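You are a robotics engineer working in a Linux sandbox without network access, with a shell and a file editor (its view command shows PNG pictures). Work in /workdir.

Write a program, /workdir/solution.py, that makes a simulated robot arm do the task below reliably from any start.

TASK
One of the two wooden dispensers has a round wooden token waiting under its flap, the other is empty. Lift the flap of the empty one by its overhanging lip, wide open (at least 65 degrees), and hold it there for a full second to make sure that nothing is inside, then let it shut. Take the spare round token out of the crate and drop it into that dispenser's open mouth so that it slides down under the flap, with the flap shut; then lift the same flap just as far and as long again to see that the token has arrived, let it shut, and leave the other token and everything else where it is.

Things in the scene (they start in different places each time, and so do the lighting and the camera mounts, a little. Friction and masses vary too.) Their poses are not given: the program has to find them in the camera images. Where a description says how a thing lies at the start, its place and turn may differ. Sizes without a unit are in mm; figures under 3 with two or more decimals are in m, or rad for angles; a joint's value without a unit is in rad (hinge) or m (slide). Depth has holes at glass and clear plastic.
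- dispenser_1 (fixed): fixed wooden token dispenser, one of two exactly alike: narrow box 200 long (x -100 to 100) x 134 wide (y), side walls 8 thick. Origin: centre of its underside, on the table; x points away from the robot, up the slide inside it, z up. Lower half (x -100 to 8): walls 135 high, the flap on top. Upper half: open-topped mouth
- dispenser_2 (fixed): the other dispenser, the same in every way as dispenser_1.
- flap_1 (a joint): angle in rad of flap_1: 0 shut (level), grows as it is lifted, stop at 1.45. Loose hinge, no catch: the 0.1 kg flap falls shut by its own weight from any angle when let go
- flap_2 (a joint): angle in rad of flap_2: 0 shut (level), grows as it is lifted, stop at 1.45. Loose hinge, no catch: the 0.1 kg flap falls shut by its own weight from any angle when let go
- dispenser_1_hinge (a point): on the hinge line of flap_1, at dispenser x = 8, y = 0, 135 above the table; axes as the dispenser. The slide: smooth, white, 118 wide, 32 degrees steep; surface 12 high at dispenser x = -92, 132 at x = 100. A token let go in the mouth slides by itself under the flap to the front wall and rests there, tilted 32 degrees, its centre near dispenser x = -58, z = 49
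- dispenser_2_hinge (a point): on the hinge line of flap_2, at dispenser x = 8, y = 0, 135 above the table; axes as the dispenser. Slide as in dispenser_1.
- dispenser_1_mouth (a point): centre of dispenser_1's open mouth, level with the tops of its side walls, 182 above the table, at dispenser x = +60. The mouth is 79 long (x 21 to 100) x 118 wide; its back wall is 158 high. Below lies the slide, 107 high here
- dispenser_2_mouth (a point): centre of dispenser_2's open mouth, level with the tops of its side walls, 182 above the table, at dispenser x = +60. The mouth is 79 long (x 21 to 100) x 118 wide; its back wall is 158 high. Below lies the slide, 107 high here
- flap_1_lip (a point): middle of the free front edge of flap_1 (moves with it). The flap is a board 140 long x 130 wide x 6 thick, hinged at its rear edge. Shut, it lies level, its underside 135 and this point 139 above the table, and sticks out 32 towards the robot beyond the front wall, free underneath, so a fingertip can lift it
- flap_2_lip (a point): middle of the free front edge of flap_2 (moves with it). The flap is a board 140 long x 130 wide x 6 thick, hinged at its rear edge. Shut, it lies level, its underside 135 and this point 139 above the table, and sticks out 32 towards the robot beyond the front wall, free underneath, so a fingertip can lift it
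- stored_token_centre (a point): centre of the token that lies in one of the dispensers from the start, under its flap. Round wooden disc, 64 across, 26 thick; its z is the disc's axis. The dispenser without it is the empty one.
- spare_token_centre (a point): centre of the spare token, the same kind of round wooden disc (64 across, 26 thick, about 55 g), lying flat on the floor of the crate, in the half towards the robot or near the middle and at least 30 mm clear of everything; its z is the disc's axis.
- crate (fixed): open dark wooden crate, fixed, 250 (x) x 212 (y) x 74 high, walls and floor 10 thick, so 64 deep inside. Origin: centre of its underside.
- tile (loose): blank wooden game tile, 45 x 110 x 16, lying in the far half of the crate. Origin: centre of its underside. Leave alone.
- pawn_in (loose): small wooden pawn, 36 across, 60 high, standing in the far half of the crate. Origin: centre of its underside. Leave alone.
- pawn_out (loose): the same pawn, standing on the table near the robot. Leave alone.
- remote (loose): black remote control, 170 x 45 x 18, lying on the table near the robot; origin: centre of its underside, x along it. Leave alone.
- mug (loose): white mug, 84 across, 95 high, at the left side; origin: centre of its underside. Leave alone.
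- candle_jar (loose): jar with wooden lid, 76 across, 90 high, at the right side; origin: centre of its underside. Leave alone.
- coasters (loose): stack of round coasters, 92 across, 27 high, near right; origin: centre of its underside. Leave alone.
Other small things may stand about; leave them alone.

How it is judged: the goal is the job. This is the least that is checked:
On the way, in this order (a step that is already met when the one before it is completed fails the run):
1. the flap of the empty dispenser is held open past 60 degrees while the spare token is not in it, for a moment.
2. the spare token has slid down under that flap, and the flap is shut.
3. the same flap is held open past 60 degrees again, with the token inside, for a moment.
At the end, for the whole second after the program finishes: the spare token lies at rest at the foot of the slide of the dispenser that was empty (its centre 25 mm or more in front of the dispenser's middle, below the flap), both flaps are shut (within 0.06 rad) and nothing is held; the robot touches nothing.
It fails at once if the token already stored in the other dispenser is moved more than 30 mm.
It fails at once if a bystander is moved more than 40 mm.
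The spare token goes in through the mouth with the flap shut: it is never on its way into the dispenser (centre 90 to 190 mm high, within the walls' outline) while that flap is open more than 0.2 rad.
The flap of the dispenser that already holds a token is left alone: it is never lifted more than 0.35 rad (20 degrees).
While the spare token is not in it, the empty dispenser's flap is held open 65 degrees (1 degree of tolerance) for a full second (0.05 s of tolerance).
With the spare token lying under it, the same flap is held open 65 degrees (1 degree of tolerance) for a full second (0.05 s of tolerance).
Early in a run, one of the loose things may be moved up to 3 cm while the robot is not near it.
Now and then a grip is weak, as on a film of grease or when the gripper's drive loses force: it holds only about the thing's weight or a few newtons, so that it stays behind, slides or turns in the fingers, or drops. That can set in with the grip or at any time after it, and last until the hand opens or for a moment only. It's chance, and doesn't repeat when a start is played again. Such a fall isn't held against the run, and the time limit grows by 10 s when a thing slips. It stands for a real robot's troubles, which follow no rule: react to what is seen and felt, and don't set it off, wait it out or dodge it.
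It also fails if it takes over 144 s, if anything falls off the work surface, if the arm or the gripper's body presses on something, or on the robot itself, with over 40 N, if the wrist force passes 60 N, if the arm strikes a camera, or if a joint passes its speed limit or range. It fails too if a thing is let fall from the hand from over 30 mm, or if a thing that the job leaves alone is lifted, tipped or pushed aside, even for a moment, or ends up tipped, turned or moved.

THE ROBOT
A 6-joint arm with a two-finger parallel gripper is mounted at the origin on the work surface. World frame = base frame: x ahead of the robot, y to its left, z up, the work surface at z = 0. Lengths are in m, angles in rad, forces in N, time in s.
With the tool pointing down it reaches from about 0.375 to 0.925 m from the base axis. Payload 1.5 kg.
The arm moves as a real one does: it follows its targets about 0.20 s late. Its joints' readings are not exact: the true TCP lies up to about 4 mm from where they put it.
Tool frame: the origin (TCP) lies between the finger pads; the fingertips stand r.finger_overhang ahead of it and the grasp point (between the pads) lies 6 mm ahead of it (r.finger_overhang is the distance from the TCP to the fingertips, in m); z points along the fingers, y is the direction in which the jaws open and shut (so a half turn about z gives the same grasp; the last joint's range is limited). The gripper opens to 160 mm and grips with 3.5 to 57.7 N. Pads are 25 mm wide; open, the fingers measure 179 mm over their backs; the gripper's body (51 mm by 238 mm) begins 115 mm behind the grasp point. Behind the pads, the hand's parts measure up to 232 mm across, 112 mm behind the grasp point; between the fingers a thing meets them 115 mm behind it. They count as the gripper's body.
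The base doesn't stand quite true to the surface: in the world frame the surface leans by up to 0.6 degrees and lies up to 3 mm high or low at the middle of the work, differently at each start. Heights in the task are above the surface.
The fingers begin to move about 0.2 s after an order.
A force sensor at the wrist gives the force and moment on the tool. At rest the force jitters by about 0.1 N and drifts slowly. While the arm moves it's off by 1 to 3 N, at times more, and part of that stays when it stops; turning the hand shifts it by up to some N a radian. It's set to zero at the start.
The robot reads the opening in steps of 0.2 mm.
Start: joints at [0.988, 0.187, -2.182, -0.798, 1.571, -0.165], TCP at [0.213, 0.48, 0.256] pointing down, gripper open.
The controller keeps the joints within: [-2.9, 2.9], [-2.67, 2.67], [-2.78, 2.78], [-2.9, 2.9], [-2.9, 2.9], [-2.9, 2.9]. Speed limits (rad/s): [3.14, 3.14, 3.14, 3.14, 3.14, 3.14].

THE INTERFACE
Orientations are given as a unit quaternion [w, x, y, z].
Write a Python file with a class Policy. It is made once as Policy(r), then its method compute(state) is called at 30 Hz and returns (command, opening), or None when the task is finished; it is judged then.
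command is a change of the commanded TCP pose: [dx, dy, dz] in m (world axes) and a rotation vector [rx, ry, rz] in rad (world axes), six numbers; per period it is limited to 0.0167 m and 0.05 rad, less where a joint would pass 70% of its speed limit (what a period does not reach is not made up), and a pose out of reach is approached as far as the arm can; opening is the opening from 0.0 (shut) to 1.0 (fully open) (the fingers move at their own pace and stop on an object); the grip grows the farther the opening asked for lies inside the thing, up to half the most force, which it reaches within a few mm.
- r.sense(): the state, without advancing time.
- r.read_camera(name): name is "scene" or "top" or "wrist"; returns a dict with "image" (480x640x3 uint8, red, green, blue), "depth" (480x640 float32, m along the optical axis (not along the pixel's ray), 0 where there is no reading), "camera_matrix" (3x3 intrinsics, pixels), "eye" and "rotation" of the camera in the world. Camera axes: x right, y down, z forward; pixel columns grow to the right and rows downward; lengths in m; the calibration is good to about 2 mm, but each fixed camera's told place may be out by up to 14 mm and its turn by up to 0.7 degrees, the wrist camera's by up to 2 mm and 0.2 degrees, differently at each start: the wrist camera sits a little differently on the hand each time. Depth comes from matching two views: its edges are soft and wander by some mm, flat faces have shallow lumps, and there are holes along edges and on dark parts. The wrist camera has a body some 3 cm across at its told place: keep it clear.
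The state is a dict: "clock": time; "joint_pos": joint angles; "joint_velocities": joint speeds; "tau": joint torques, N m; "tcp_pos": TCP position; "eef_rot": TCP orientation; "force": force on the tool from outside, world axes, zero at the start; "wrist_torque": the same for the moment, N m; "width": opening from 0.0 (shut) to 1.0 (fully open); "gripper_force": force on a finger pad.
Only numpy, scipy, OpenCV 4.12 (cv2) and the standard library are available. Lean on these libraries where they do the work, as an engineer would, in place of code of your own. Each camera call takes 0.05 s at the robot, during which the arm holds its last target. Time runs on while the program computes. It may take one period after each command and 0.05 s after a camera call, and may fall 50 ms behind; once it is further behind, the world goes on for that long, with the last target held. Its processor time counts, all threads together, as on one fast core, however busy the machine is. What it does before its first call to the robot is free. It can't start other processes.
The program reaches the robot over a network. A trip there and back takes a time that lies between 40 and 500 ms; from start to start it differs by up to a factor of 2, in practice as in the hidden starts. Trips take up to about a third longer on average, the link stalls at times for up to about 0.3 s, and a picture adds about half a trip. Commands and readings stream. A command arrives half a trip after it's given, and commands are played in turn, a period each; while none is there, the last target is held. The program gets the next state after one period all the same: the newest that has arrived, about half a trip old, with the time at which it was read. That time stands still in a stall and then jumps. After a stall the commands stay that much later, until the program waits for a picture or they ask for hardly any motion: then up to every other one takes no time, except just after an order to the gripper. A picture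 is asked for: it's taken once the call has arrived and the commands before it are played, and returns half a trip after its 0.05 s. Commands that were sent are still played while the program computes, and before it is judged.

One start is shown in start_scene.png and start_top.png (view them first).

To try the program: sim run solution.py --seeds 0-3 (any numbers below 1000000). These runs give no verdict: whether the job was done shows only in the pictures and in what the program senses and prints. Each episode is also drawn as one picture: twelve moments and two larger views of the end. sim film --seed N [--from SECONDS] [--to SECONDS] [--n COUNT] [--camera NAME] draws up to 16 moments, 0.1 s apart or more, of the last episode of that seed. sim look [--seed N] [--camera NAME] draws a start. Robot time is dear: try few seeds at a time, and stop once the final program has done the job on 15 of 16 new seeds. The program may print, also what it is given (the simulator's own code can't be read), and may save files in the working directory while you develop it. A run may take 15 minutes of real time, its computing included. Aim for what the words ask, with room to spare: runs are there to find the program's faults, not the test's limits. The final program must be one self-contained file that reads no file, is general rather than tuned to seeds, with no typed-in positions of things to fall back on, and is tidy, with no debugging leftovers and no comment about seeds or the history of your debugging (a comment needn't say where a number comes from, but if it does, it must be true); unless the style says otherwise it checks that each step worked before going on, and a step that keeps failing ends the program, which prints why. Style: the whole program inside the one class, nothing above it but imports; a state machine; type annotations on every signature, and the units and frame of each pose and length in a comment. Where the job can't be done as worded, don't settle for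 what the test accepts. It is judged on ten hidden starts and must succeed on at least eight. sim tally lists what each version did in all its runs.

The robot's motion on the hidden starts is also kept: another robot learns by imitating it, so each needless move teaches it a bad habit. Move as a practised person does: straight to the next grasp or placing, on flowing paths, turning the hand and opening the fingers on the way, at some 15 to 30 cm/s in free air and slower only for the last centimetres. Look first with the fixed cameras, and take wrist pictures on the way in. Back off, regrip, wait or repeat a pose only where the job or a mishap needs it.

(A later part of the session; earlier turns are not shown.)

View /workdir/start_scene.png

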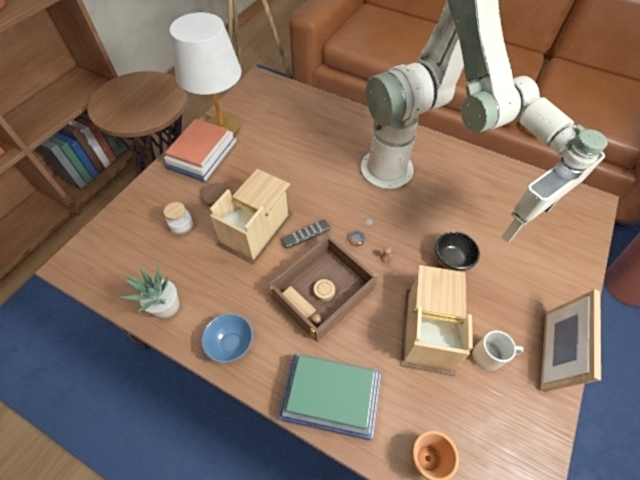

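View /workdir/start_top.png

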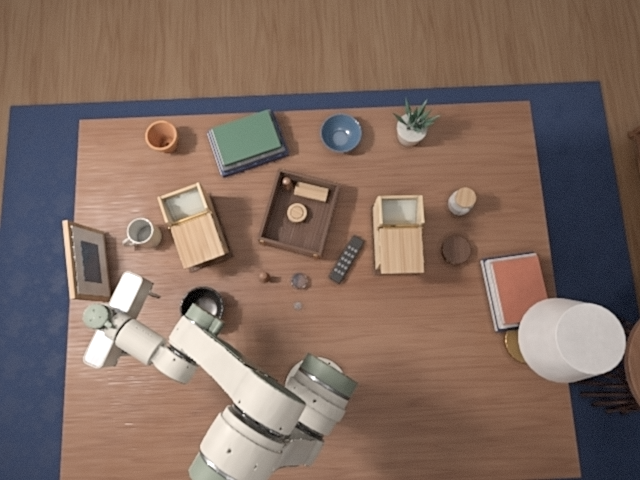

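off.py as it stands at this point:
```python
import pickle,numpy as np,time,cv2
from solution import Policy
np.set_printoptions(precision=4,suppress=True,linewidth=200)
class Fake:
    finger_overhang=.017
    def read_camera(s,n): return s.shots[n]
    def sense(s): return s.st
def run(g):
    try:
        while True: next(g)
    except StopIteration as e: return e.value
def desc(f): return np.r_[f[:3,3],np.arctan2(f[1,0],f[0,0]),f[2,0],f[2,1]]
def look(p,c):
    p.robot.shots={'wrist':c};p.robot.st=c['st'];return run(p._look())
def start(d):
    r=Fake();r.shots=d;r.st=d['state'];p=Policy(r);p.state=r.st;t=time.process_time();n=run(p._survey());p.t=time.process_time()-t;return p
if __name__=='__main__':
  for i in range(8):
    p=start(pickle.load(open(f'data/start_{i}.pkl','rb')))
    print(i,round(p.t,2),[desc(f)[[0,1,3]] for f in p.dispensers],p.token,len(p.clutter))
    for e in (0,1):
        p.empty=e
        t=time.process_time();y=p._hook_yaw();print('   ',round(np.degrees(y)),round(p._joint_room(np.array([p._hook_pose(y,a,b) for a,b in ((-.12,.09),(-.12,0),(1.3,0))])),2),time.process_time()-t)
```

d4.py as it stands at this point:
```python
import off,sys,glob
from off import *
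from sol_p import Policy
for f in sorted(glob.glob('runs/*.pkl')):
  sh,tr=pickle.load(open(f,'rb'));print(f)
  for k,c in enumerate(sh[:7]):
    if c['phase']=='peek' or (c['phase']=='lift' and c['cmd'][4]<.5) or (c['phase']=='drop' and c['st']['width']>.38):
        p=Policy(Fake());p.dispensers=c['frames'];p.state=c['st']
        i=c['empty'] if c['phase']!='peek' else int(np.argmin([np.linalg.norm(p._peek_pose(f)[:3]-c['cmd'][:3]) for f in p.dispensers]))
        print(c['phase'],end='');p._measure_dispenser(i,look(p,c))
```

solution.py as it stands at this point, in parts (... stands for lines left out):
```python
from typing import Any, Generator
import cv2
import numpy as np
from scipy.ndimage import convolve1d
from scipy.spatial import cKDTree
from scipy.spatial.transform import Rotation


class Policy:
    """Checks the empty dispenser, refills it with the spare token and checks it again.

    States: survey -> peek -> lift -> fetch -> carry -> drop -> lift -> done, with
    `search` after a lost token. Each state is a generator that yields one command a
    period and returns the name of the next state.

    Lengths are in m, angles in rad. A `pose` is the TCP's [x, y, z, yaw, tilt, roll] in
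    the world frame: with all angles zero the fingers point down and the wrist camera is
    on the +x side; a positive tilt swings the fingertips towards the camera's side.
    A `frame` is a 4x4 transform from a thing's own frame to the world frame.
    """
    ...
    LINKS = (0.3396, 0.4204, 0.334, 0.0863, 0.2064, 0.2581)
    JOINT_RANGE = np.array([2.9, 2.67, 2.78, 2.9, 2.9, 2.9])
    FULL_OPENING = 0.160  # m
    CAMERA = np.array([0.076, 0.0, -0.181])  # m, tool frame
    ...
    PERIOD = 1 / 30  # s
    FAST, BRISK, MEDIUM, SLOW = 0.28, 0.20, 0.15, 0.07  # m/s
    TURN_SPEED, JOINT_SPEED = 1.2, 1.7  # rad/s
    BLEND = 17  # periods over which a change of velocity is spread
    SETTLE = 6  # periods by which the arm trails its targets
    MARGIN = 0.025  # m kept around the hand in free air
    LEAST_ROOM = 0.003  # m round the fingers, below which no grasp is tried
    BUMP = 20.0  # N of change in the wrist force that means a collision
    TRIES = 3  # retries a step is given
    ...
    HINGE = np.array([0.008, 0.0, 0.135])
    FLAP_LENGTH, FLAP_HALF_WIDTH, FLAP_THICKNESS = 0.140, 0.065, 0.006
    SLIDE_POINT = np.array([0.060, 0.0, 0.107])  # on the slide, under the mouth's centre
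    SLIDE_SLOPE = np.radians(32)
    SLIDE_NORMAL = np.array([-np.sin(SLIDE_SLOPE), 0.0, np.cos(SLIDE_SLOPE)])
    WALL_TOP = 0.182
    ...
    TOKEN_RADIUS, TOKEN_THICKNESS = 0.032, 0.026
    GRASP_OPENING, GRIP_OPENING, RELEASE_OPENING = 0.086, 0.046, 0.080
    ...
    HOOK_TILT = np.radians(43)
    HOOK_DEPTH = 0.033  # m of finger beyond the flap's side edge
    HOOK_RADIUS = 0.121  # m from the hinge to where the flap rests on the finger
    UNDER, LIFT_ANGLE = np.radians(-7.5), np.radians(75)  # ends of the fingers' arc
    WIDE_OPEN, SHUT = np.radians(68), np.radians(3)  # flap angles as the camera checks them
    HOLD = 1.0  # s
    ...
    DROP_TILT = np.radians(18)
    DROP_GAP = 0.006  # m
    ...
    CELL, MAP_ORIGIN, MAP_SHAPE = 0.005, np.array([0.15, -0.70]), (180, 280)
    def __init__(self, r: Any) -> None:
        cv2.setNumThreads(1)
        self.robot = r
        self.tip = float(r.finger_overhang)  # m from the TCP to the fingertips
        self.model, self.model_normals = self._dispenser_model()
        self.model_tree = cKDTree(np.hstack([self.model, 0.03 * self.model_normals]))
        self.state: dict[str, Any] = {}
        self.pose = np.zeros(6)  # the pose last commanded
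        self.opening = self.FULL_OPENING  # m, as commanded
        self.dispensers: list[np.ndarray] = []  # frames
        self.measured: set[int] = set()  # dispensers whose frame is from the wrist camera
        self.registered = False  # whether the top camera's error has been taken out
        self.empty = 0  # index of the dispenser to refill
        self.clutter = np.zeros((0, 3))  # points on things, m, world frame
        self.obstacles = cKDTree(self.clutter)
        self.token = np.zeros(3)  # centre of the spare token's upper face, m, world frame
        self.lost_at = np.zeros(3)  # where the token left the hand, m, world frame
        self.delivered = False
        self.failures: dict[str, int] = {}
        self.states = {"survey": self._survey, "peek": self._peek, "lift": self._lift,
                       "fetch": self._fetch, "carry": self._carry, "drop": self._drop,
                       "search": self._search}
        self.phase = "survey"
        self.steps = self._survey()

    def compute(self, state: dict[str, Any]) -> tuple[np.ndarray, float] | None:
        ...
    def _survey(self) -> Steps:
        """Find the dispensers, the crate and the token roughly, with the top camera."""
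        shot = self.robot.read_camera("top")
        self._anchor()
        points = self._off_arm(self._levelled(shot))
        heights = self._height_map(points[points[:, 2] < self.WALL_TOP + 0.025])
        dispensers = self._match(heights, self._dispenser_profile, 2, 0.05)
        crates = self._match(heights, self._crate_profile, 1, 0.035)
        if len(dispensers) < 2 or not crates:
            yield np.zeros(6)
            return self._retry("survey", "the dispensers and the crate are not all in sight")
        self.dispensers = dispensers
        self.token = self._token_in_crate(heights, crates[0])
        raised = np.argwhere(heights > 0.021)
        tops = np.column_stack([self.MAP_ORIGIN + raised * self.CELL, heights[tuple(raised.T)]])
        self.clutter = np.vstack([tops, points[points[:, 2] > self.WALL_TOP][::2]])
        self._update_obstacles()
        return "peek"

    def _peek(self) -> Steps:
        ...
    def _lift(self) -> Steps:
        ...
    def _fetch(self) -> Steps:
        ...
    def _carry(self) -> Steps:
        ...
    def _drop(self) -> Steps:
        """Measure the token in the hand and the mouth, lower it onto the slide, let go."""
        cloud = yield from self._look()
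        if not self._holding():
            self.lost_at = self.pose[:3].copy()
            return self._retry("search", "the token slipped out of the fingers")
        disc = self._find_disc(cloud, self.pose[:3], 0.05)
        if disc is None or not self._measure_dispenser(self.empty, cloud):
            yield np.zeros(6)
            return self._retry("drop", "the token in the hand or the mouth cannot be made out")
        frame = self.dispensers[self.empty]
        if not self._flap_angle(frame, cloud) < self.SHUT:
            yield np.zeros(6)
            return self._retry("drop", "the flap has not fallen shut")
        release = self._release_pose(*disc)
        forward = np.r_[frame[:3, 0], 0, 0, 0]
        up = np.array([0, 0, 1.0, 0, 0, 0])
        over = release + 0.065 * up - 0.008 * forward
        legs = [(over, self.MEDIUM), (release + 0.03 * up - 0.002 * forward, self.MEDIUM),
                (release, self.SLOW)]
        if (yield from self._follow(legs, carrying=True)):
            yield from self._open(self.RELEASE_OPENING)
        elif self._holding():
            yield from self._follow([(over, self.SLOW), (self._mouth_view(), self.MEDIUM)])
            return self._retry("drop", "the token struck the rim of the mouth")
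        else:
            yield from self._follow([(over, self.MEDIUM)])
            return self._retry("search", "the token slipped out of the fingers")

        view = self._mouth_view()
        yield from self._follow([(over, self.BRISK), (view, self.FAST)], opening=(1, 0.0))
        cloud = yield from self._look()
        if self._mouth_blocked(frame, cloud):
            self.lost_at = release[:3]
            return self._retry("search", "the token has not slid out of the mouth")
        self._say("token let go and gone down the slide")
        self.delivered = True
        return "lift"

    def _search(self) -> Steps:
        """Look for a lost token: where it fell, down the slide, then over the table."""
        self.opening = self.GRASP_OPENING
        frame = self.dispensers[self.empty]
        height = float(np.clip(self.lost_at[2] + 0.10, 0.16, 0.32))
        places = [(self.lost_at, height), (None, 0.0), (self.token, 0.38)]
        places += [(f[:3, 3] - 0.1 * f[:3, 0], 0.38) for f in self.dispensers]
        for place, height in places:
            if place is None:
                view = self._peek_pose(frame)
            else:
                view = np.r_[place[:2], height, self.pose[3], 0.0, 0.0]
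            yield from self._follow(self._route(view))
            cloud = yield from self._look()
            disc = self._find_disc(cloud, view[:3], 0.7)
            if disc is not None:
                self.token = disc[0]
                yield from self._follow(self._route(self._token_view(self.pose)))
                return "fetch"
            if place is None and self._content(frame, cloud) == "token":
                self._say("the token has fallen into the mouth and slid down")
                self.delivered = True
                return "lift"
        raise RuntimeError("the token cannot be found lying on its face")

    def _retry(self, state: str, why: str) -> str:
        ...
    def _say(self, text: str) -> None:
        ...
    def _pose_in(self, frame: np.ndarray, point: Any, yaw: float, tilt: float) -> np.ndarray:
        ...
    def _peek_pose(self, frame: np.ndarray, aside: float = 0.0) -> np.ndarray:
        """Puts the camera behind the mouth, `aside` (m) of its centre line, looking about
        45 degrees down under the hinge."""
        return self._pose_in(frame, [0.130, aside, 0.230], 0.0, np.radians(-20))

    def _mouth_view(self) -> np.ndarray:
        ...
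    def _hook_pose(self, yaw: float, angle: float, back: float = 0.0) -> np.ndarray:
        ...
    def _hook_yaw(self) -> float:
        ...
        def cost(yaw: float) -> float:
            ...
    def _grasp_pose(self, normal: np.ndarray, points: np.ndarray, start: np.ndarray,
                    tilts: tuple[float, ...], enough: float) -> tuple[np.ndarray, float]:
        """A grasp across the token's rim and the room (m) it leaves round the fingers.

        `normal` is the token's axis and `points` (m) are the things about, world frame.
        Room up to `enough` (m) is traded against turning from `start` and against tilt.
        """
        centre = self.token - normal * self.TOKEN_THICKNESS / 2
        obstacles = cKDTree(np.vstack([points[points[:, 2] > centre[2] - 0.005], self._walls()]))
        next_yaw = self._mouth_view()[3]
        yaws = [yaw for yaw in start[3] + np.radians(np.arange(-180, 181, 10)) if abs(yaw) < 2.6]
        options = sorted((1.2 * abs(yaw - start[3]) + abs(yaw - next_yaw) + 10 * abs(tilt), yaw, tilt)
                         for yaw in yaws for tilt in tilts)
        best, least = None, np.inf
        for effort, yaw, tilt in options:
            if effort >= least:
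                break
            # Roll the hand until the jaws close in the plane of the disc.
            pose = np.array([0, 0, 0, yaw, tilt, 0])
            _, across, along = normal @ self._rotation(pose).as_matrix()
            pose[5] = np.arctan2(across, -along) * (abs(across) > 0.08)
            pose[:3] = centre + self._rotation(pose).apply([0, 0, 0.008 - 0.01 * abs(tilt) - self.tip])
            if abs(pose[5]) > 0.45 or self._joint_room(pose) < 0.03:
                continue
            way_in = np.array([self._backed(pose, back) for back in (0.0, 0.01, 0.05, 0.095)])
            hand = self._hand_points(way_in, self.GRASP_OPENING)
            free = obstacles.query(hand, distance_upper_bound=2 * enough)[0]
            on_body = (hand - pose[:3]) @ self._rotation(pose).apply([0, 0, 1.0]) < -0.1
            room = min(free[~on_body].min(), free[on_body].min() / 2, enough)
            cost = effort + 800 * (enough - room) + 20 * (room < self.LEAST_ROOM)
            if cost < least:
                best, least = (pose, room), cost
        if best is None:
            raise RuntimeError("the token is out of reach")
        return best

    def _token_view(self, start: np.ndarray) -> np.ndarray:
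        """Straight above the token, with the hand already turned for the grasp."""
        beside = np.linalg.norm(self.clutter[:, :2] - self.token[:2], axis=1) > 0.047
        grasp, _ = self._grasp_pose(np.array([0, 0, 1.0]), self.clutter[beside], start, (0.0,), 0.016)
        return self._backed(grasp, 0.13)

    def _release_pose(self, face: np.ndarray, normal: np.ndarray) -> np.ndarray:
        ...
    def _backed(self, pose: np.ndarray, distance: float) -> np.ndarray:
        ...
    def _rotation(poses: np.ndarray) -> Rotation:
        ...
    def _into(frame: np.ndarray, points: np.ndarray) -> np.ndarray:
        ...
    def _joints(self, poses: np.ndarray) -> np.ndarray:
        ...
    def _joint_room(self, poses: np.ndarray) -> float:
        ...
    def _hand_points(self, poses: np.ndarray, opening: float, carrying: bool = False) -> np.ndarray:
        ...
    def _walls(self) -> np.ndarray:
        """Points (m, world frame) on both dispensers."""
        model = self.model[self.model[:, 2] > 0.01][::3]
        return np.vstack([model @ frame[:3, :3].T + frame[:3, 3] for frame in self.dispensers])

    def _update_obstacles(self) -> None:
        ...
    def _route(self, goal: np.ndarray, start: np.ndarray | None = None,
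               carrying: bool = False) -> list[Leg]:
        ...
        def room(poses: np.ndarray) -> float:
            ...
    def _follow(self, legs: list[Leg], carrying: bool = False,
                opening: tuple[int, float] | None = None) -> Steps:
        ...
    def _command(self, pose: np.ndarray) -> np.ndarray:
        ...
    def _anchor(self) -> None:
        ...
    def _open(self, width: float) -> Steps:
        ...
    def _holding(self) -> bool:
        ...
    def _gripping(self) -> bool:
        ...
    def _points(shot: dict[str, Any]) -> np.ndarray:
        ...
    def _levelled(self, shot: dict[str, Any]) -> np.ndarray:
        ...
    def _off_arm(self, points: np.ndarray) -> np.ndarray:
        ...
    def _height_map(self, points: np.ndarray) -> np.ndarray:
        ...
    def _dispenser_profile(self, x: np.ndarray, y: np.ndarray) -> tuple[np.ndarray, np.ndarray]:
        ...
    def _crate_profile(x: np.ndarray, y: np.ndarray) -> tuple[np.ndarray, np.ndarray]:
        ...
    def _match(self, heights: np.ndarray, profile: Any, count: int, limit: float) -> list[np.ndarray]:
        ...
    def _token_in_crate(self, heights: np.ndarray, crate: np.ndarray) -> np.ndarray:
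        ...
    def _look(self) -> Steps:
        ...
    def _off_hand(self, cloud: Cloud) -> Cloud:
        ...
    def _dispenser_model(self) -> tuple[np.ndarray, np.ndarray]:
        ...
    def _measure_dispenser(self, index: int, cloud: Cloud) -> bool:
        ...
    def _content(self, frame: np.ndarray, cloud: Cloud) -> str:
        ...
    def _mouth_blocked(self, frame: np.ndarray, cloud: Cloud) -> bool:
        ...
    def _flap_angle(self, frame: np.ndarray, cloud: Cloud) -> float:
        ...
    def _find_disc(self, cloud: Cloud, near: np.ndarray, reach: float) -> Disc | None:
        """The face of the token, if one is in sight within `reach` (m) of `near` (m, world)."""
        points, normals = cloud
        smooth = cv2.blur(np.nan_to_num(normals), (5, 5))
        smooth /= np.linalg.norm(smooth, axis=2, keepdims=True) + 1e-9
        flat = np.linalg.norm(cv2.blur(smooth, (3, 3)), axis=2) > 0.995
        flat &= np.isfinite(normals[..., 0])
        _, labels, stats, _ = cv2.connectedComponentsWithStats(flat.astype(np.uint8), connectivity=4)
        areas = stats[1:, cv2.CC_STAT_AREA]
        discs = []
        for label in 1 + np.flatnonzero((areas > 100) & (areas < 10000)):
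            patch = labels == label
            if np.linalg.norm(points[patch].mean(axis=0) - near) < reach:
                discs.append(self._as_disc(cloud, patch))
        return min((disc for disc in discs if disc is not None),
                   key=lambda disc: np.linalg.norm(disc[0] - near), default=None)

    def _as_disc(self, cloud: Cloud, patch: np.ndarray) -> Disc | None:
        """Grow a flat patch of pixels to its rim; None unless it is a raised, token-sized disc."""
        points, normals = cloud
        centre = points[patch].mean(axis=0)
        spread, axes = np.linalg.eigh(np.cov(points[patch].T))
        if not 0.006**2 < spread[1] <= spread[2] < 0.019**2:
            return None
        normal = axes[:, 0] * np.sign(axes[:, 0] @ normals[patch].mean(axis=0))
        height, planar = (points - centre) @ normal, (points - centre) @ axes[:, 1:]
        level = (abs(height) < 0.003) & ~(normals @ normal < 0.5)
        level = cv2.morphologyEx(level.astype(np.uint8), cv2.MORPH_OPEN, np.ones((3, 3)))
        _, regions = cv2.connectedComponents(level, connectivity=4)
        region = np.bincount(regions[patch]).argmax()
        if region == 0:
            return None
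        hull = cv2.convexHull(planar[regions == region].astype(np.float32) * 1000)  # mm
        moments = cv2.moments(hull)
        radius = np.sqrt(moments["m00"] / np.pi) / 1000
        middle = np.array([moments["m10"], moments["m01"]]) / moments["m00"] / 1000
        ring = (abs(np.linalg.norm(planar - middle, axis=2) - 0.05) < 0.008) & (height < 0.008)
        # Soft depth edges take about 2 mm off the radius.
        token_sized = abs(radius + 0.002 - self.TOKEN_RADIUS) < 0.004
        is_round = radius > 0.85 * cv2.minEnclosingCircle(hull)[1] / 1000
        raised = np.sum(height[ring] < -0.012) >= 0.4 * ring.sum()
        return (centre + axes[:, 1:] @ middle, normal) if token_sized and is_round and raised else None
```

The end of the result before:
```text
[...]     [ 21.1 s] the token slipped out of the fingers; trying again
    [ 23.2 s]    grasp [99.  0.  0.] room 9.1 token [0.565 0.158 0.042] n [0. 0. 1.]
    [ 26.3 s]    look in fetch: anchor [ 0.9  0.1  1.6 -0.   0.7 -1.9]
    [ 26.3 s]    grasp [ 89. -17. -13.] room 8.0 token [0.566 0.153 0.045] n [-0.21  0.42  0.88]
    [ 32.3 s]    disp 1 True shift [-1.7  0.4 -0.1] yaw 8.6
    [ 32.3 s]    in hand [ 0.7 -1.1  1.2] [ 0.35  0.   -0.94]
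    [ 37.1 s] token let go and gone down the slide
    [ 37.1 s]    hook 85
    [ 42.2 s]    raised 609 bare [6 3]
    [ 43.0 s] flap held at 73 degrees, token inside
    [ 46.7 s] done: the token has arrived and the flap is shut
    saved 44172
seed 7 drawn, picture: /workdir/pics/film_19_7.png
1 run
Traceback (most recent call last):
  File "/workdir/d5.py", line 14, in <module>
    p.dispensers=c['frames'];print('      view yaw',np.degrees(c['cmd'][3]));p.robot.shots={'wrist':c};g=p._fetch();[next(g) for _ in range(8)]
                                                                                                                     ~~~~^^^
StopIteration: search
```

```bash
cd /workdir; python3 - <<'E'
import pickle,numpy as np
sh,tr=pickle.load(open('runs/1590.pkl','rb'))
for s,p,ph,o in tr[::2]:
    if 23.8<s['clock']<26.2: print(round(s['clock'],2),ph,round(s['width']*160,1),round(s['gripper_force'],2),s['tcp_pos'].round(3))
E
. mk.sh; mk inj3.py drop 14; mk inj4.py carry 55; sim run inj3.py --seeds 8; sim run inj4.py --seeds 9-10
```

```text
23.83 fetch 85.9 0.0 [ 0.562 -0.316  0.055]
23.9 fetch 85.9 0.0 [ 0.562 -0.316  0.049]
23.96 fetch 85.9 0.0 [ 0.562 -0.316  0.045]
24.03 fetch 85.9 0.0 [ 0.563 -0.316  0.041]
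24.1 fetch 85.9 0.0 [ 0.563 -0.316  0.037]
24.17 fetch 85.9 0.0 [ 0.563 -0.316  0.034]
24.22 fetch 85.9 0.0 [ 0.563 -0.316  0.033]
24.29 fetch 85.9 0.0 [ 0.563 -0.316  0.032]
24.35 fetch 85.9 0.0 [ 0.563 -0.316  0.032]
24.43 fetch 85.9 0.0 [ 0.563 -0.316  0.031]
24.49 fetch 84.5 0.0 [ 0.563 -0.316  0.031]
24.56 fetch 75.0 0.0 [ 0.563 -0.316  0.031]
24.6 fetch 67.3 0.0 [ 0.563 -0.316  0.031]
24.66 carry 63.7 28.85 [ 0.563 -0.316  0.031]
24.77 carry 63.7 28.85 [ 0.563 -0.316  0.031]
24.8 carry 63.7 28.85 [ 0.563 -0.316  0.031]
24.88 carry 63.9 2.11 [ 0.563 -0.316  0.031]
24.97 carry 63.9 1.09 [ 0.563 -0.316  0.031]
24.99 carry 63.9 1.07 [ 0.563 -0.316  0.031]
25.06 carry 63.9 1.06 [ 0.563 -0.316  0.031]
25.06 carry 63.9 1.06 [ 0.563 -0.316  0.031]
25.21 carry 63.9 1.06 [ 0.563 -0.316  0.031]
25.29 carry 63.9 1.06 [ 0.563 -0.316  0.031]
25.34 carry 63.9 1.06 [ 0.563 -0.316  0.031]
25.42 carry 63.9 1.06 [ 0.563 -0.316  0.031]
25.49 carry 63.9 1.06 [ 0.563 -0.316  0.033]
25.55 carry 63.9 1.06 [ 0.562 -0.316  0.034]
25.63 carry 63.9 1.06 [ 0.562 -0.316  0.039]
25.69 carry 63.9 1.06 [ 0.562 -0.316  0.045]
25.77 carry 54.9 0.0 [ 0.562 -0.316  0.057]
25.83 carry 48.2 0.0 [ 0.562 -0.316  0.07 ]
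25.89 carry 46.7 0.0 [ 0.563 -0.316  0.082]
25.97 carry 46.2 0.0 [ 0.563 -0.315  0.1  ]
26.02 carry 46.0 0.0 [ 0.563 -0.313  0.113]
26.1 search 46.0 0.0 [ 0.565 -0.307  0.134]
26.17 search 46.0 0.0 [ 0.566 -0.298  0.149]
seed 8: stopped at 32.16 s: the force at the wrist passed 60 N (32.16 s, 0.28 s of it while the program computed)
  peaks (forces smoothed over 0.04 s; joint_speed as a share of its limit): {'wrist_N': 60.47, 'joint_speed': 0.52}
  printed:
    [  4.1 s]    disp 0 True shift [-12.8  13.4   1.2] yaw 1.1
    [  4.1 s]    raised 234 bare [48  0]
    [  4.1 s] token seen down the slide: the empty one is at (0.48, -0.35)
    [  4.1 s]    hook -115
    [  7.6 s]    look in lift: anchor [ 1.8 -1.   1.2 -1.5  2.1  2. ]
    [  7.6 s]    disp 1 True shift [10.9 -2.2  0.3] yaw -2.7
    [ 12.4 s]    raised 0 bare [238 140]
    [ 13.3 s] flap held at 73 degrees, nothing inside
    [ 13.3 s]    grasp [-8.  0.  0.] room 16.0 token [ 0.582 -0.102  0.037] n [0. 0. 1.]
    [ 18.5 s]    grasp [-8.  0. -0.] room 8.0 token [ 0.592 -0.097  0.037] n [-0.  0.  1.]
    [ 23.7 s]    look in drop: anchor [1.1 1.6 0.4 2.4 0.2 0.9]
    [ 23.7 s]    disp 1 True shift [ 0.5 -1.4  0.1] yaw -2.6
    [ 23.7 s]    in hand [-0.7 -1.9 -3.9] [ 0.01  0.   -1.  ]
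    [ 26.3 s] the token slipped out of the fingers; trying again
    [ 28.2 s]    grasp [-43.   0.   0.] room 4.8 token [ 0.544 -0.356  0.136] n [0. 0. 1.]
    [ 30.2 s]    look in fetch: anchor [ 0.8 -0.3  1.8  1.2  0.9 -1.8]
    [ 30.2 s]    grasp [  7. -17.  16.] room 3.2 token [ 0.544 -0.357  0.137] n [ 0.95 -0.05  0.32]
seed 8 drawn, picture: /workdir/pics/film_20_8.png
1 run
seed 9: ran (51.32 s, 0.27 s of it while the program computed)
  peaks (forces smoothed over 0.04 s; joint_speed as a share of its limit): {'wrist_N': 6.0, 'joint_speed': 0.54}
  printed:
    [  4.6 s]    disp 1 True shift [-20.9   1.2  -1.4] yaw 15.4
    [  4.6 s]    raised 222 bare [6 0]
    [  4.6 s] token seen down the slide: the empty one is at (0.56, -0.33)
    [  4.6 s]    hook -115
    [  7.8 s]    disp 0 True shift [3.9 2.3 2.8] yaw 6.0
    [ 12.8 s]    raised 0 bare [206 115]
    [ 13.7 s] flap held at 73 degrees, nothing inside
    [ 13.7 s]    grasp [-9.  0.  0.] room 16.0 token [0.485 0.249 0.035] n [0. 0. 1.]
    [ 19.0 s]    grasp [-9.  0.  0.] room 8.0 token [0.482 0.253 0.036] n [ 0.01 -0.01  1.  ]
    [ 24.6 s] the token slipped out of the fingers; trying again
    [ 26.9 s]    grasp [-74.   0.   0.] room 15.7 token [ 0.537 -0.109  0.026] n [0. 0. 1.]
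    [ 29.8 s]    grasp [-74.   0.  -0.] room 8.0 token [ 0.535 -0.11   0.027] n [ 0.01 -0.    1.  ]
    [ 35.5 s]    disp 0 True shift [ 1.2 -0.7 -0.2] yaw 6.3
    [ 35.5 s]    in hand [-0.4 -0.3 -5.1] [ 0.   -0.01 -1.  ]
    [ 40.2 s] token let go and gone down the slide
    [ 40.2 s]    hook 65
    [ 45.1 s]    raised 1186 bare [61  0]
    [ 45.9 s] flap held at 74 degrees, token inside
    [ 49.7 s] done: the token has arrived and the flap is shut
    saved 24639
seed 10: ran (48.04 s, 0.28 s of it while the program computed)
  peaks (forces smoothed over 0.04 s; joint_speed as a share of its limit): {'wrist_N': 4.77, 'joint_speed': 0.54}
  printed:
    [  4.7 s]    disp 0 True shift [-8.  -0.8 -1.5] yaw 13.2
    [  4.7 s]    raised 209 bare [ 0 65]
    [  4.7 s] token seen down the slide: the empty one is at (0.54, -0.29)
    [  4.7 s]    hook 65
    [  7.7 s]    disp 1 True shift [11.   3.  -0.1] yaw 8.0
    [ 11.9 s]    raised 0 bare [471 513]
    [ 12.7 s] flap held at 73 degrees, nothing inside
    [ 12.7 s]    grasp [43.  0.  0.] room 16.0 token [0.547 0.252 0.035] n [0. 0. 1.]
    [ 18.8 s]    grasp [43.  0.  0.] room 8.0 token [0.551 0.25  0.036] n [ 0.01 -0.01  1.  ]
    [ 24.2 s] the token slipped out of the fingers; trying again
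    [ 26.2 s]    grasp [8. 0. 0.] room 7.1 token [ 0.545 -0.064  0.166] n [0. 0. 1.]
    [ 28.0 s]    grasp [8. 0. 0.] room 6.3 token [ 0.546 -0.064  0.166] n [ 0.01 -0.01  1.  ]
    [ 33.0 s]    disp 1 True shift [-1.  -0.  -0.4] yaw 8.0
    [ 33.0 s]    in hand [-1.8 -2.2 -4.7] [ 0.01  0.01 -1.  ]
    [ 37.3 s] token let go and gone down the slide
    [ 37.3 s]    hook 65
    [ 42.1 s]    raised 1101 bare [48  1]
    [ 43.0 s] flap held at 73 degrees, token inside
    [ 46.5 s] done: the token has arrived and the flap is shut
    saved 15387
seed 9 drawn, picture: /workdir/pics/film_22_9.png
seed 10 drawn, picture: /workdir/pics/film_22_10.png
2 run
```

```bash
cd /workdir; sim film --seed 8 --from 24.2 --to 32.1 --n 16 --camera wrist
```

View /workdir/pics/film_20_8.png

```text
picture: /workdir/pics/part_1_8.png
```

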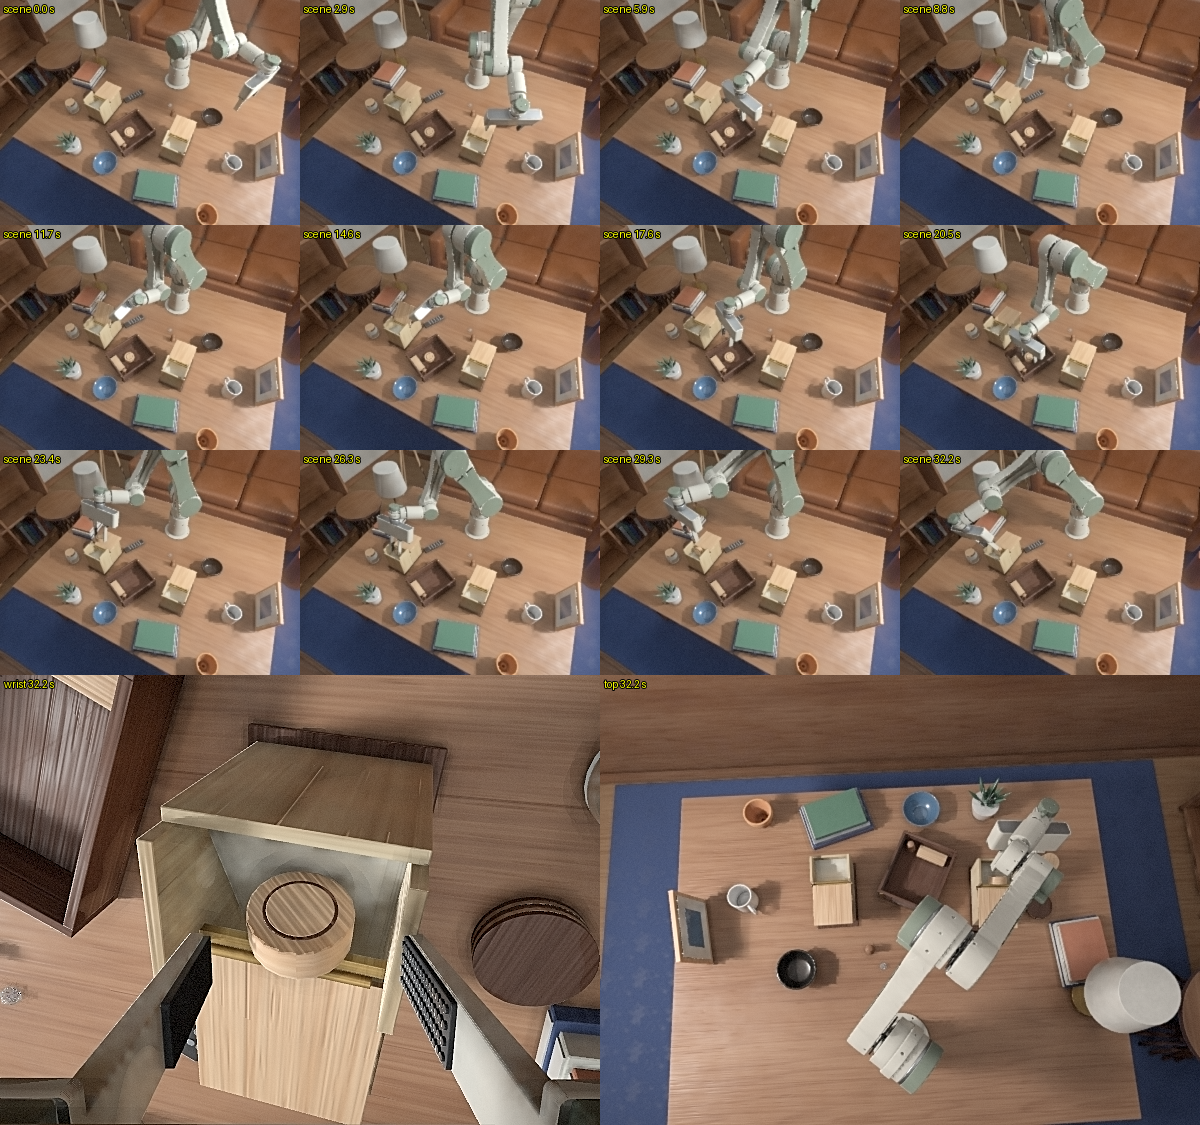

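```bash
cd /workdir; python3 - <<'E'
s=open('solution.py').read()
def rep(a,b,n=1):
    global s
    assert s.count(a)==n,(a,s.count(a));s=s.replace(a,b)
def between(a,b,new):
    global s
    i=s.index(a);j=s.index(b,i);s=s[:i]+new+s[j:]
rep('''        obstacles = cKDTree(np.vstack([points[points[:, 2] > centre[2] - 0.005], self._walls()]))
''','''        points = np.vstack([points, self._walls()])
        points = points[(points[:, 2] > centre[2] - 0.005)
                        & (np.linalg.norm(points[:, :2] - centre[:2], axis=1) < 0.2)]
''')
between("            way_in = np.array([self._backed(pose, back)","            cost = effort +","            room = min(self._room_on_way_in(pose, points), enough)\n")
rep("    def _token_view(",'''    def _room_on_way_in(self, pose: np.ndarray, points: np.ndarray) -> float:
        """Least distance (m) of `points` (m, world frame) from the open hand as it comes
        along its fingers to `pose`. The body and the camera are given twice the room."""
        x, y, z = ((points - pose[:3]) @ self._rotation(pose).as_matrix()).T
        fingers = [abs(x) - 0.0125, abs(y) - self.GRASP_OPENING / 2 - 0.011, z - self.tip]
        body = [abs(x) - 0.026, abs(y) - 0.119, z + 0.106]
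        camera = [abs(x - self.CAMERA[0]) - 0.015, abs(y) - 0.02, z - self.CAMERA[2] - 0.015]
        gaps = np.linalg.norm(np.maximum([fingers, body, camera], 0), axis=1)
        return float((gaps.min(axis=1, initial=1.0) / [1, 2, 2]).min())

    def _token_view(''')
rep("self.model[self.model[:, 2] > 0.01][::3]","self.model[self.model[:, 2] > 0.01]")
between("\n        view = self._mouth_view()\n        yield from self._follow([(over, self.BRISK)","    def _search(",'''        yield from self._follow([(over, self.BRISK), (self._mouth_view(), self.FAST)], opening=(1, 0.0))
        return "confirm"

    def _nudge(self) -> Steps:
        """Tip a token that leans upright in the mouth over onto the slide."""
        self.opening = 0.0
        frame = self.dispensers[self.empty]
        y = np.clip(self._into(frame, self.token)[1], -0.035, 0.035)
        z = 0.150 + self.tip  # m, dispenser frame: the fingertips pass just above the flap
        ready, low, pushed, up = (self._pose_in(frame, point, 0.0, 0.0) for point in
                                  ([-0.04, y, 0.22], [-0.035, y, z], [0.042, y, z], [0.035, y, 0.21]))
        yield from self._follow(self._route(ready) + [(low, self.MEDIUM), (pushed, self.SLOW),
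                                                      (up, self.MEDIUM), (self._mouth_view(), self.FAST)])
        return "confirm"

    def _confirm(self) -> Steps:
        """See that the token has left the mouth before the flap is lifted again."""
        if self._mouth_blocked(self.dispensers[self.empty], (yield from self._look())):
            self.lost_at = self.pose[:3].copy()
            return self._retry("search", "the token has not slid out of the mouth")
        self._say("the token has gone down the slide")
        self.delivered = True
        return "lift"

''')
rep('''                self.token = disc[0]
''','''                self.token = disc[0]
                x, y, _ = self._into(frame, self.token)
                if 0.01 < x < 0.075 and abs(y) < 0.04 and abs(disc[1] @ frame[:3, 0]) > 0.7:
                    return self._retry("nudge", "the token stands upright in the mouth")
''')
rep('''"search": self._search}''','''"confirm": self._confirm, "search": self._search, "nudge": self._nudge}''')
rep('''drop -> lift -> done, with
    `search` after a lost token. Each state is a generator that yields one command a
    period and returns the name of the next state.''','''drop -> confirm -> lift -> done,
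    with `search` and `nudge` after a lost token. Each state is a generator that yields one
    command a period and returns the name of the next state.''')
rep('''        if not self._holding():
            self.lost_at = self.pose[:3].copy()
''','''        between_pads = np.linalg.norm(cloud[0] - self.pose[:3], axis=2) < 0.025
        if not self._holding() or not between_pads.any():
            self.lost_at = self.pose[:3].copy()
''')
rep('''            yield from self._follow([(over, self.MEDIUM)])
''','''            yield from self._follow([(over, self.BRISK)])
''')
open('solution.py','w').write(s)
E
python3 mc.py | head -7;  . mk.sh; mk inj3.py drop 14; sim run inj3.py --seeds 8; mk inj3.py drop 15; sim run inj3.py --seeds 11
```

```text
6884 []
[[   0.4646   -0.3609   -1.1132 -115.        0.0569    0.0176    0.3456    0.023     0.0463    0.2499    0.0109]
 [   0.4726   -0.3504   -0.9796 -115.        0.1844    0.0248    0.3922    0.0231    0.0574    0.2499    0.0113]
 [   0.5055   -0.2883   -0.5243 -106.        0.3171    0.0327    0.5715    0.0237    0.1138    0.2499    0.0119]
 [   0.5647   -0.0139    0.0159  -85.        0.41      0.0392    0.8668    0.0276    0.2528    0.2499    0.0143]
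 [   0.656     0.3838    1.1934  115.        0.6703    0.0402    1.223     0.0304    0.5596    0.3214    0.0259]]
[[   0.4691   -0.2805    0.0591 -115.        0.0569    0.0318    0.9407    0.0265    0.0708    0.3214    0.0246]
seed 8: ran (50.76 s, 0.35 s of it while the program computed)
  peaks (forces smoothed over 0.04 s; joint_speed as a share of its limit): {'wrist_N': 27.2, 'joint_speed': 0.52}
  printed:
    [  4.1 s]    disp 0 True shift [-12.7  13.5   1.1] yaw 1.1
    [  4.1 s]    raised 231 bare [51  0]
    [  4.1 s] token seen down the slide: the empty one is at (0.48, -0.35)
    [  4.1 s]    hook -115
    [  7.5 s]    look in lift: anchor [ 1.7 -0.8  1.1 -1.1  2.   1.8]
    [  7.5 s]    disp 1 True shift [11.1 -2.   0.4] yaw -3.0
    [ 12.4 s]    raised 0 bare [238 141]
    [ 13.2 s] flap held at 73 degrees, nothing inside
    [ 13.2 s]    grasp [-8.  0.  0.] room 16.0 token [ 0.582 -0.102  0.037] n [0. 0. 1.]
    [ 18.4 s]    grasp [-8.  0. -0.] room 8.0 token [ 0.593 -0.097  0.037] n [0. 0. 1.]
    [ 23.6 s]    look in drop: anchor [1.2 1.6 0.5 2.8 0.4 0.8]
    [ 23.6 s]    disp 1 True shift [ 0.3 -1.7  0.1] yaw -2.6
    [ 23.6 s]    in hand [-1.2 -1.9 -3.8] [ 0.01  0.   -1.  ]
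    [ 26.1 s] the token slipped out of the fingers; trying again
    [ 28.1 s]    grasp [-23.   0.   0.] room 16.0 token [ 0.601 -0.561  0.091] n [0. 0. 1.]
    [ 30.4 s]    grasp [-23.   0.  -0.] room 8.0 token [ 0.601 -0.563  0.091] n [0. 0. 1.]
    [ 35.4 s]    look in drop: anchor [ 0.6 -1.5  1.6 -0.2  1.9 -2.2]
    [ 35.4 s] the token slipped out of the fingers; trying again
    [ 37.3 s]    look in search: anchor [-1.1  0.9 -2.2 -1.  -1.7  3.2]
    [ 39.3 s]    raised 179 bare [ 0 29]
    [ 39.3 s] the token has fallen into the mouth and slid down
    [ 39.3 s]    hook -115
    [ 45.0 s]    raised 514 bare [ 0 56]
    [ 45.8 s] flap held at 74 degrees, token inside
    [ 49.2 s] done: the token has arrived and the flap is shut
    saved 31174
seed 8 drawn, picture: /workdir/pics/film_23_8.png
1 run
seed 11: ran (41.96 s, 0.32 s of it while the program computed)
  peaks (forces smoothed over 0.04 s; joint_speed as a share of its limit): {'wrist_N': 6.2, 'joint_speed': 0.54}
  printed:
    [  3.7 s]    disp 1 True shift [12.6 -0.7 -3.6] yaw 8.4
    [  3.7 s]    raised 111 bare [ 0 50]
    [  3.7 s] token seen down the slide: the empty one is at (0.52, -0.27)
    [  3.7 s]    hook -115
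    [  7.4 s]    disp 0 True shift [-3.  -0.2  0.5] yaw -8.8
    [ 12.3 s]    raised 0 bare [203 129]
    [ 13.1 s] flap held at 73 degrees, nothing inside
    [ 13.1 s]    grasp [-124.    0.    0.] room 16.0 token [0.423 0.101 0.032] n [0. 0. 1.]
    [ 17.6 s]    grasp [-124.    0.   -0.] room 8.0 token [0.429 0.098 0.033] n [-0. -0.  1.]
    [ 23.6 s]    disp 0 True shift [ 1.3 -1.   0.7] yaw -8.9
    [ 23.6 s]    in hand [-2.5 -1.  -3.9] [ 0.01 -0.   -1.  ]
    [ 26.4 s] the token slipped out of the fingers; trying again
    [ 30.5 s]    raised 235 bare [2 7]
    [ 30.5 s] the token has fallen into the mouth and slid down
    [ 30.5 s]    hook 75
    [ 35.8 s]    raised 937 bare [72  1]
    [ 36.6 s] flap held at 74 degrees, token inside
    [ 40.4 s] done: the token has arrived and the flap is shut
    saved 80307
seed 11 drawn, picture: /workdir/pics/film_24_11.png
1 run
```

```bash
cd /workdir; python3 - <<'E'
s=open('solution.py').read()
def rep(a,b,n=1):
    global s
    assert s.count(a)==n,(a,s.count(a));s=s.replace(a,b)
rep('''        self.clutter = np.vstack([tops, points''','''        tops = tops[np.linalg.norm(tops[:, :2] - self.token[:2], axis=1) > 0.047]
        self.clutter = np.vstack([tops, points''')
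rep('''        beside = np.linalg.norm(self.clutter[:, :2] - self.token[:2], axis=1) > 0.047
        grasp, _ = self._grasp_pose(np.array([0, 0, 1.0]), self.clutter[beside], start, (0.0,), 0.016)
''','''        halfway = (start + self._mouth_view()) / 2
        grasp, _ = self._grasp_pose(np.array([0, 0, 1.0]), self.clutter, halfway, (0.0,), 0.016)
''')
rep('''"""Straight above the token, with the hand already turned for the grasp."""''','''"""Straight above the token, turned for the grasp: if there is room, halfway between
        `start` and the turn for the drop."""''')
rep('''        return min((disc for disc in discs if disc is not None),
                   key=lambda disc: np.linalg.norm(disc[0] - near), default=None)
''','''        return min((disc for disc in discs if disc is not None and not self._was_there(disc[0])),
                   key=lambda disc: np.linalg.norm(disc[0] - near), default=None)

    def _was_there(self, face: np.ndarray) -> bool:
        """Whether a face (m, world frame) is the top of a surveyed bystander, such as a lid."""
        offset = self.clutter - face
        return np.sum((np.hypot(offset[:, 0], offset[:, 1]) < 0.035) & (abs(offset[:, 2]) < 0.012)) > 25
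''')
rep('''        raised = np.sum(height[ring] < -0.012) >= 0.4 * ring.sum()
''','''        raised = np.sum(height[ring] < -0.012) >= 0.4 * ring.sum()
''')
rep("[0.130, aside, 0.230]","[0.138, aside, 0.230]")
rep("        self.clutter = np.zeros((0, 3))  # points on things, m, world frame","        self.clutter = np.zeros((0, 3))  # points on the crate and bystanders, m, world frame")
open('solution.py','w').write(s)
E
cat > d7.py <<'E'
from off import *
import glob
for f in sorted(glob.glob('runs/*.pkl')):
  sh,tr=pickle.load(open(f,'rb'))
  r=Fake();p=Policy(r);r.shots={'top':sh[0]};r.st=sh[0]['st'];p.state=r.st;run(p._survey())
  c=sh[1];i=int(np.argmin([np.linalg.norm(p._peek_pose(f)[:3]-c['cmd'][:3]) for f in p.dispensers]));p._measure_dispenser(i,look(p,c))
  C=p.clutter;J=C[(C[:,1]<-.42)&(C[:,1]>-.7)&(C[:,0]>.48)&(C[:,0]<.72)&(abs(C[:,2]-.092)<.012)]
  m=np.median(J,0);m[2]=.09
  print(f,'jar cells',len(J),[bool(p._was_there(m+[.03*np.cos(a),.03*np.sin(a),0])) for a in (0,1.6,3.1,4.7)])
  for c in sh[2:]:
    if c['phase'] in('search','fetch'):
      d=p._find_disc(look(p,c),c['cmd'][:3],.7);print('    ',c['phase'],None if d is None else d[0])
E
python3 d7.py; python3 - <<'E'
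import pickle
sh,tr=pickle.load(open('/workdir/runs/31174.pkl','rb'));print([round(t[0]['width']*160,1) for t in tr if t[2]=='carry'][-130::15])
E
```

```text
runs/0.pkl jar cells 112 [True, True, True, True]
     fetch [0.5284 0.2462 0.0411]
     search [0.5279 0.2463 0.0407]
     search [0.5285 0.2463 0.0442]
     fetch [0.5284 0.2449 0.0411]
     search [0.528  0.2454 0.0407]
     search [0.5289 0.2458 0.044 ]
     fetch [0.5285 0.2447 0.0411]
     search [0.5276 0.2455 0.0407]
     search [0.5287 0.2456 0.0441]
     fetch [0.5282 0.2449 0.0411]
runs/1.pkl jar cells 80 [True, True, True, True]
     fetch [0.5379 0.2791 0.0366]
runs/15387.pkl jar cells 118 [True, True, True, True]
     fetch [0.5512 0.2504 0.0364]
     search [ 0.5455 -0.0638  0.1664]
     fetch [ 0.5462 -0.0644  0.1659]
runs/1590.pkl jar cells 106 [True, True, True, True]
     fetch [ 0.5618 -0.316   0.0345]
     search [ 0.5627 -0.316   0.0346]
     fetch [ 0.5628 -0.3161  0.0345]
     search [ 0.5617 -0.3161  0.0345]
     fetch [ 0.5617 -0.3157  0.0345]
runs/18069.pkl jar cells 13 [False, True, True, True]
     fetch [ 0.5107 -0.033   0.0408]
     search [0.5366 0.1361 0.0305]
     fetch [0.5361 0.1351 0.031 ]
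runs/24639.pkl jar cells 111 [True, True, True, True]
     fetch [0.4815 0.2534 0.0356]
     search [ 0.5375 -0.1088  0.0261]
     fetch [ 0.5347 -0.11    0.0266]
runs/31174.pkl jar cells 107 [True, True, True, True]
     fetch [ 0.5928 -0.0969  0.0372]
     search None
     fetch None
     search None
     search None
runs/44172.pkl jar cells 116 [True, True, True, True]
     fetch [0.5697 0.304  0.0426]
     search [0.5648 0.1577 0.0425]
     fetch [0.5659 0.1525 0.0448]
runs/80307.pkl jar cells 0 [False, False, False, False]
     fetch [0.4292 0.0985 0.0326]
     search None
     search None
runs/87541.pkl jar cells 118 [True, True, True, True]
     fetch [ 0.5384 -0.2171  0.0397]
runs/90090.pkl jar cells 108 [True, True, True, True]
     fetch [0.4987 0.2737 0.038 ]
runs/94075.pkl jar cells 100 [True, True, True, True]
     fetch [ 0.5456 -0.2723  0.0321]
[63.7, 63.7, 63.7, 63.7, 63.7, 65.8, 65.8, 65.8, 65.8]
numpy/_core/fromnumeric.py:3860: RuntimeWarning: Mean of empty slice.
  return _methods._mean(a, axis=axis, dtype=dtype,
numpy/_core/_methods.py:136: RuntimeWarning: invalid value encountered in divide
  ret = um.true_divide(
```

```bash
cd /workdir; cat > d8.py <<'E'
from off import *
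ims=[]
for f in ('runs/80307.pkl','runs/18069.pkl'):
  sh,tr=pickle.load(open(f,'rb'))
  r=Fake();p=Policy(r);r.shots={'top':sh[0]};r.st=sh[0]['st'];p.state=r.st;run(p._survey())
  I=np.zeros((480,800,3),np.uint8);P=p.clutter;c=cv2.applyColorMap(np.clip(P[:,2]/.2*255,0,255).astype(np.uint8)[:,None],cv2.COLORMAP_TURBO)[:,0]
  for q,k in zip(P,c): cv2.circle(I,(int(400-q[1]*480),int(480-q[0]*480)),1,k.tolist(),-1)
  ims.append(np.hstack([sh[0]['image'][...,::-1],I]))
  J=P[(P[:,1]<-.42)&(P[:,1]>-.7)&(P[:,0]>.4)&(P[:,0]<.72)&(P[:,2]>.07)];print(len(J),np.percentile(J,[5,50,95],axis=0))
cv2.imwrite('pics/z.png',np.vstack(ims))
E
python3 d8.py
```

View /workdir/pics/z.png

```text
105 [[ 0.42   -0.54    0.0738]
 [ 0.445  -0.515   0.0848]
 [ 0.469  -0.495   0.0914]]
102 [[ 0.445  -0.605   0.0822]
 [ 0.465  -0.58    0.0924]
 [ 0.485  -0.56    0.0951]]
```

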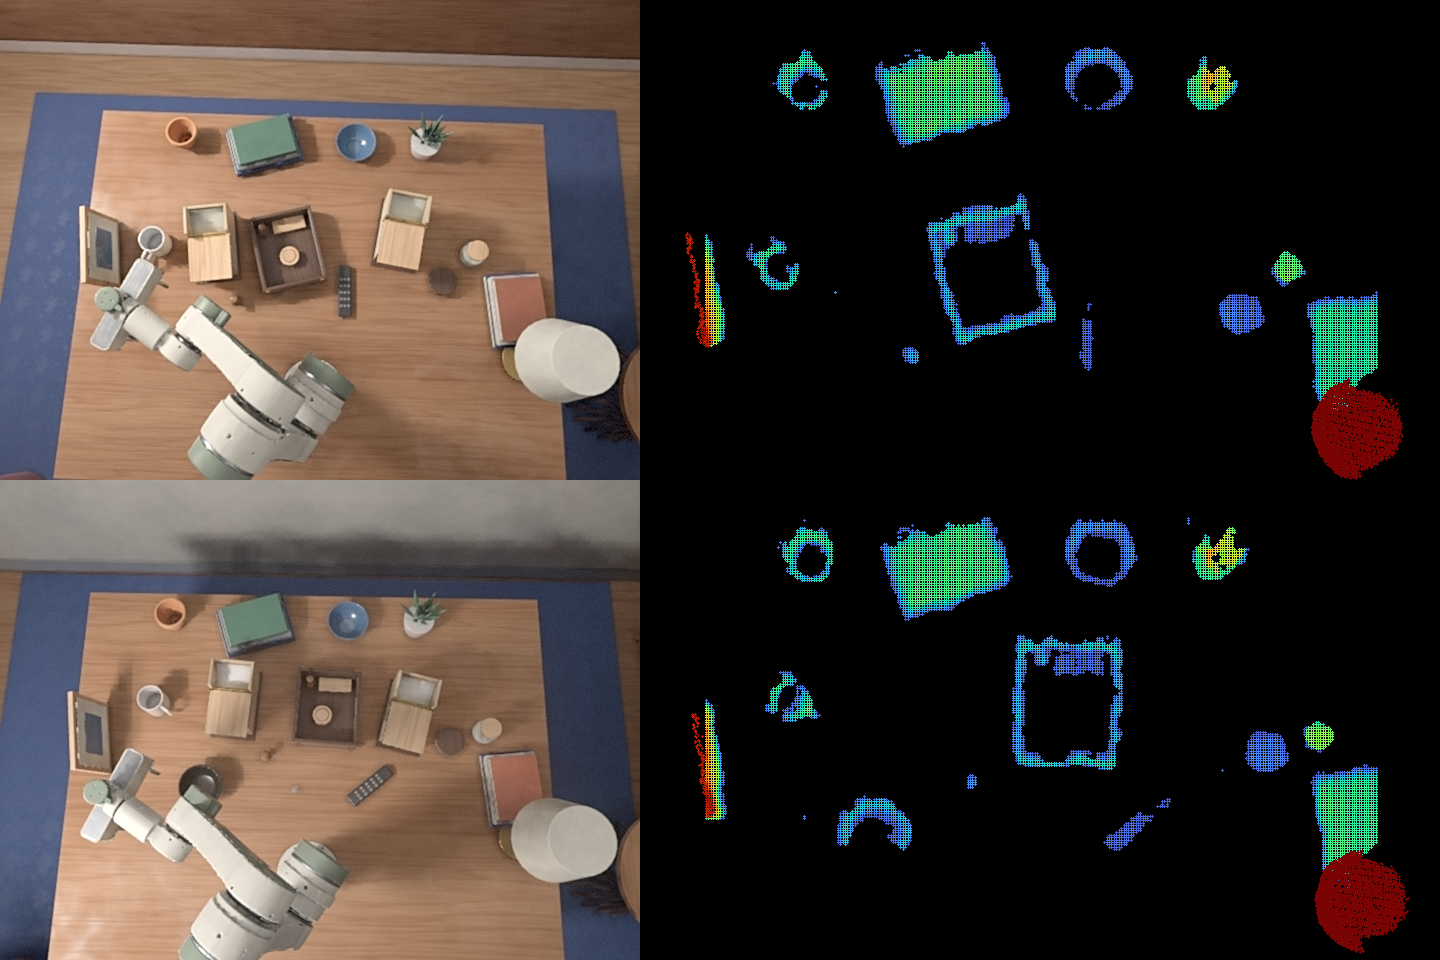

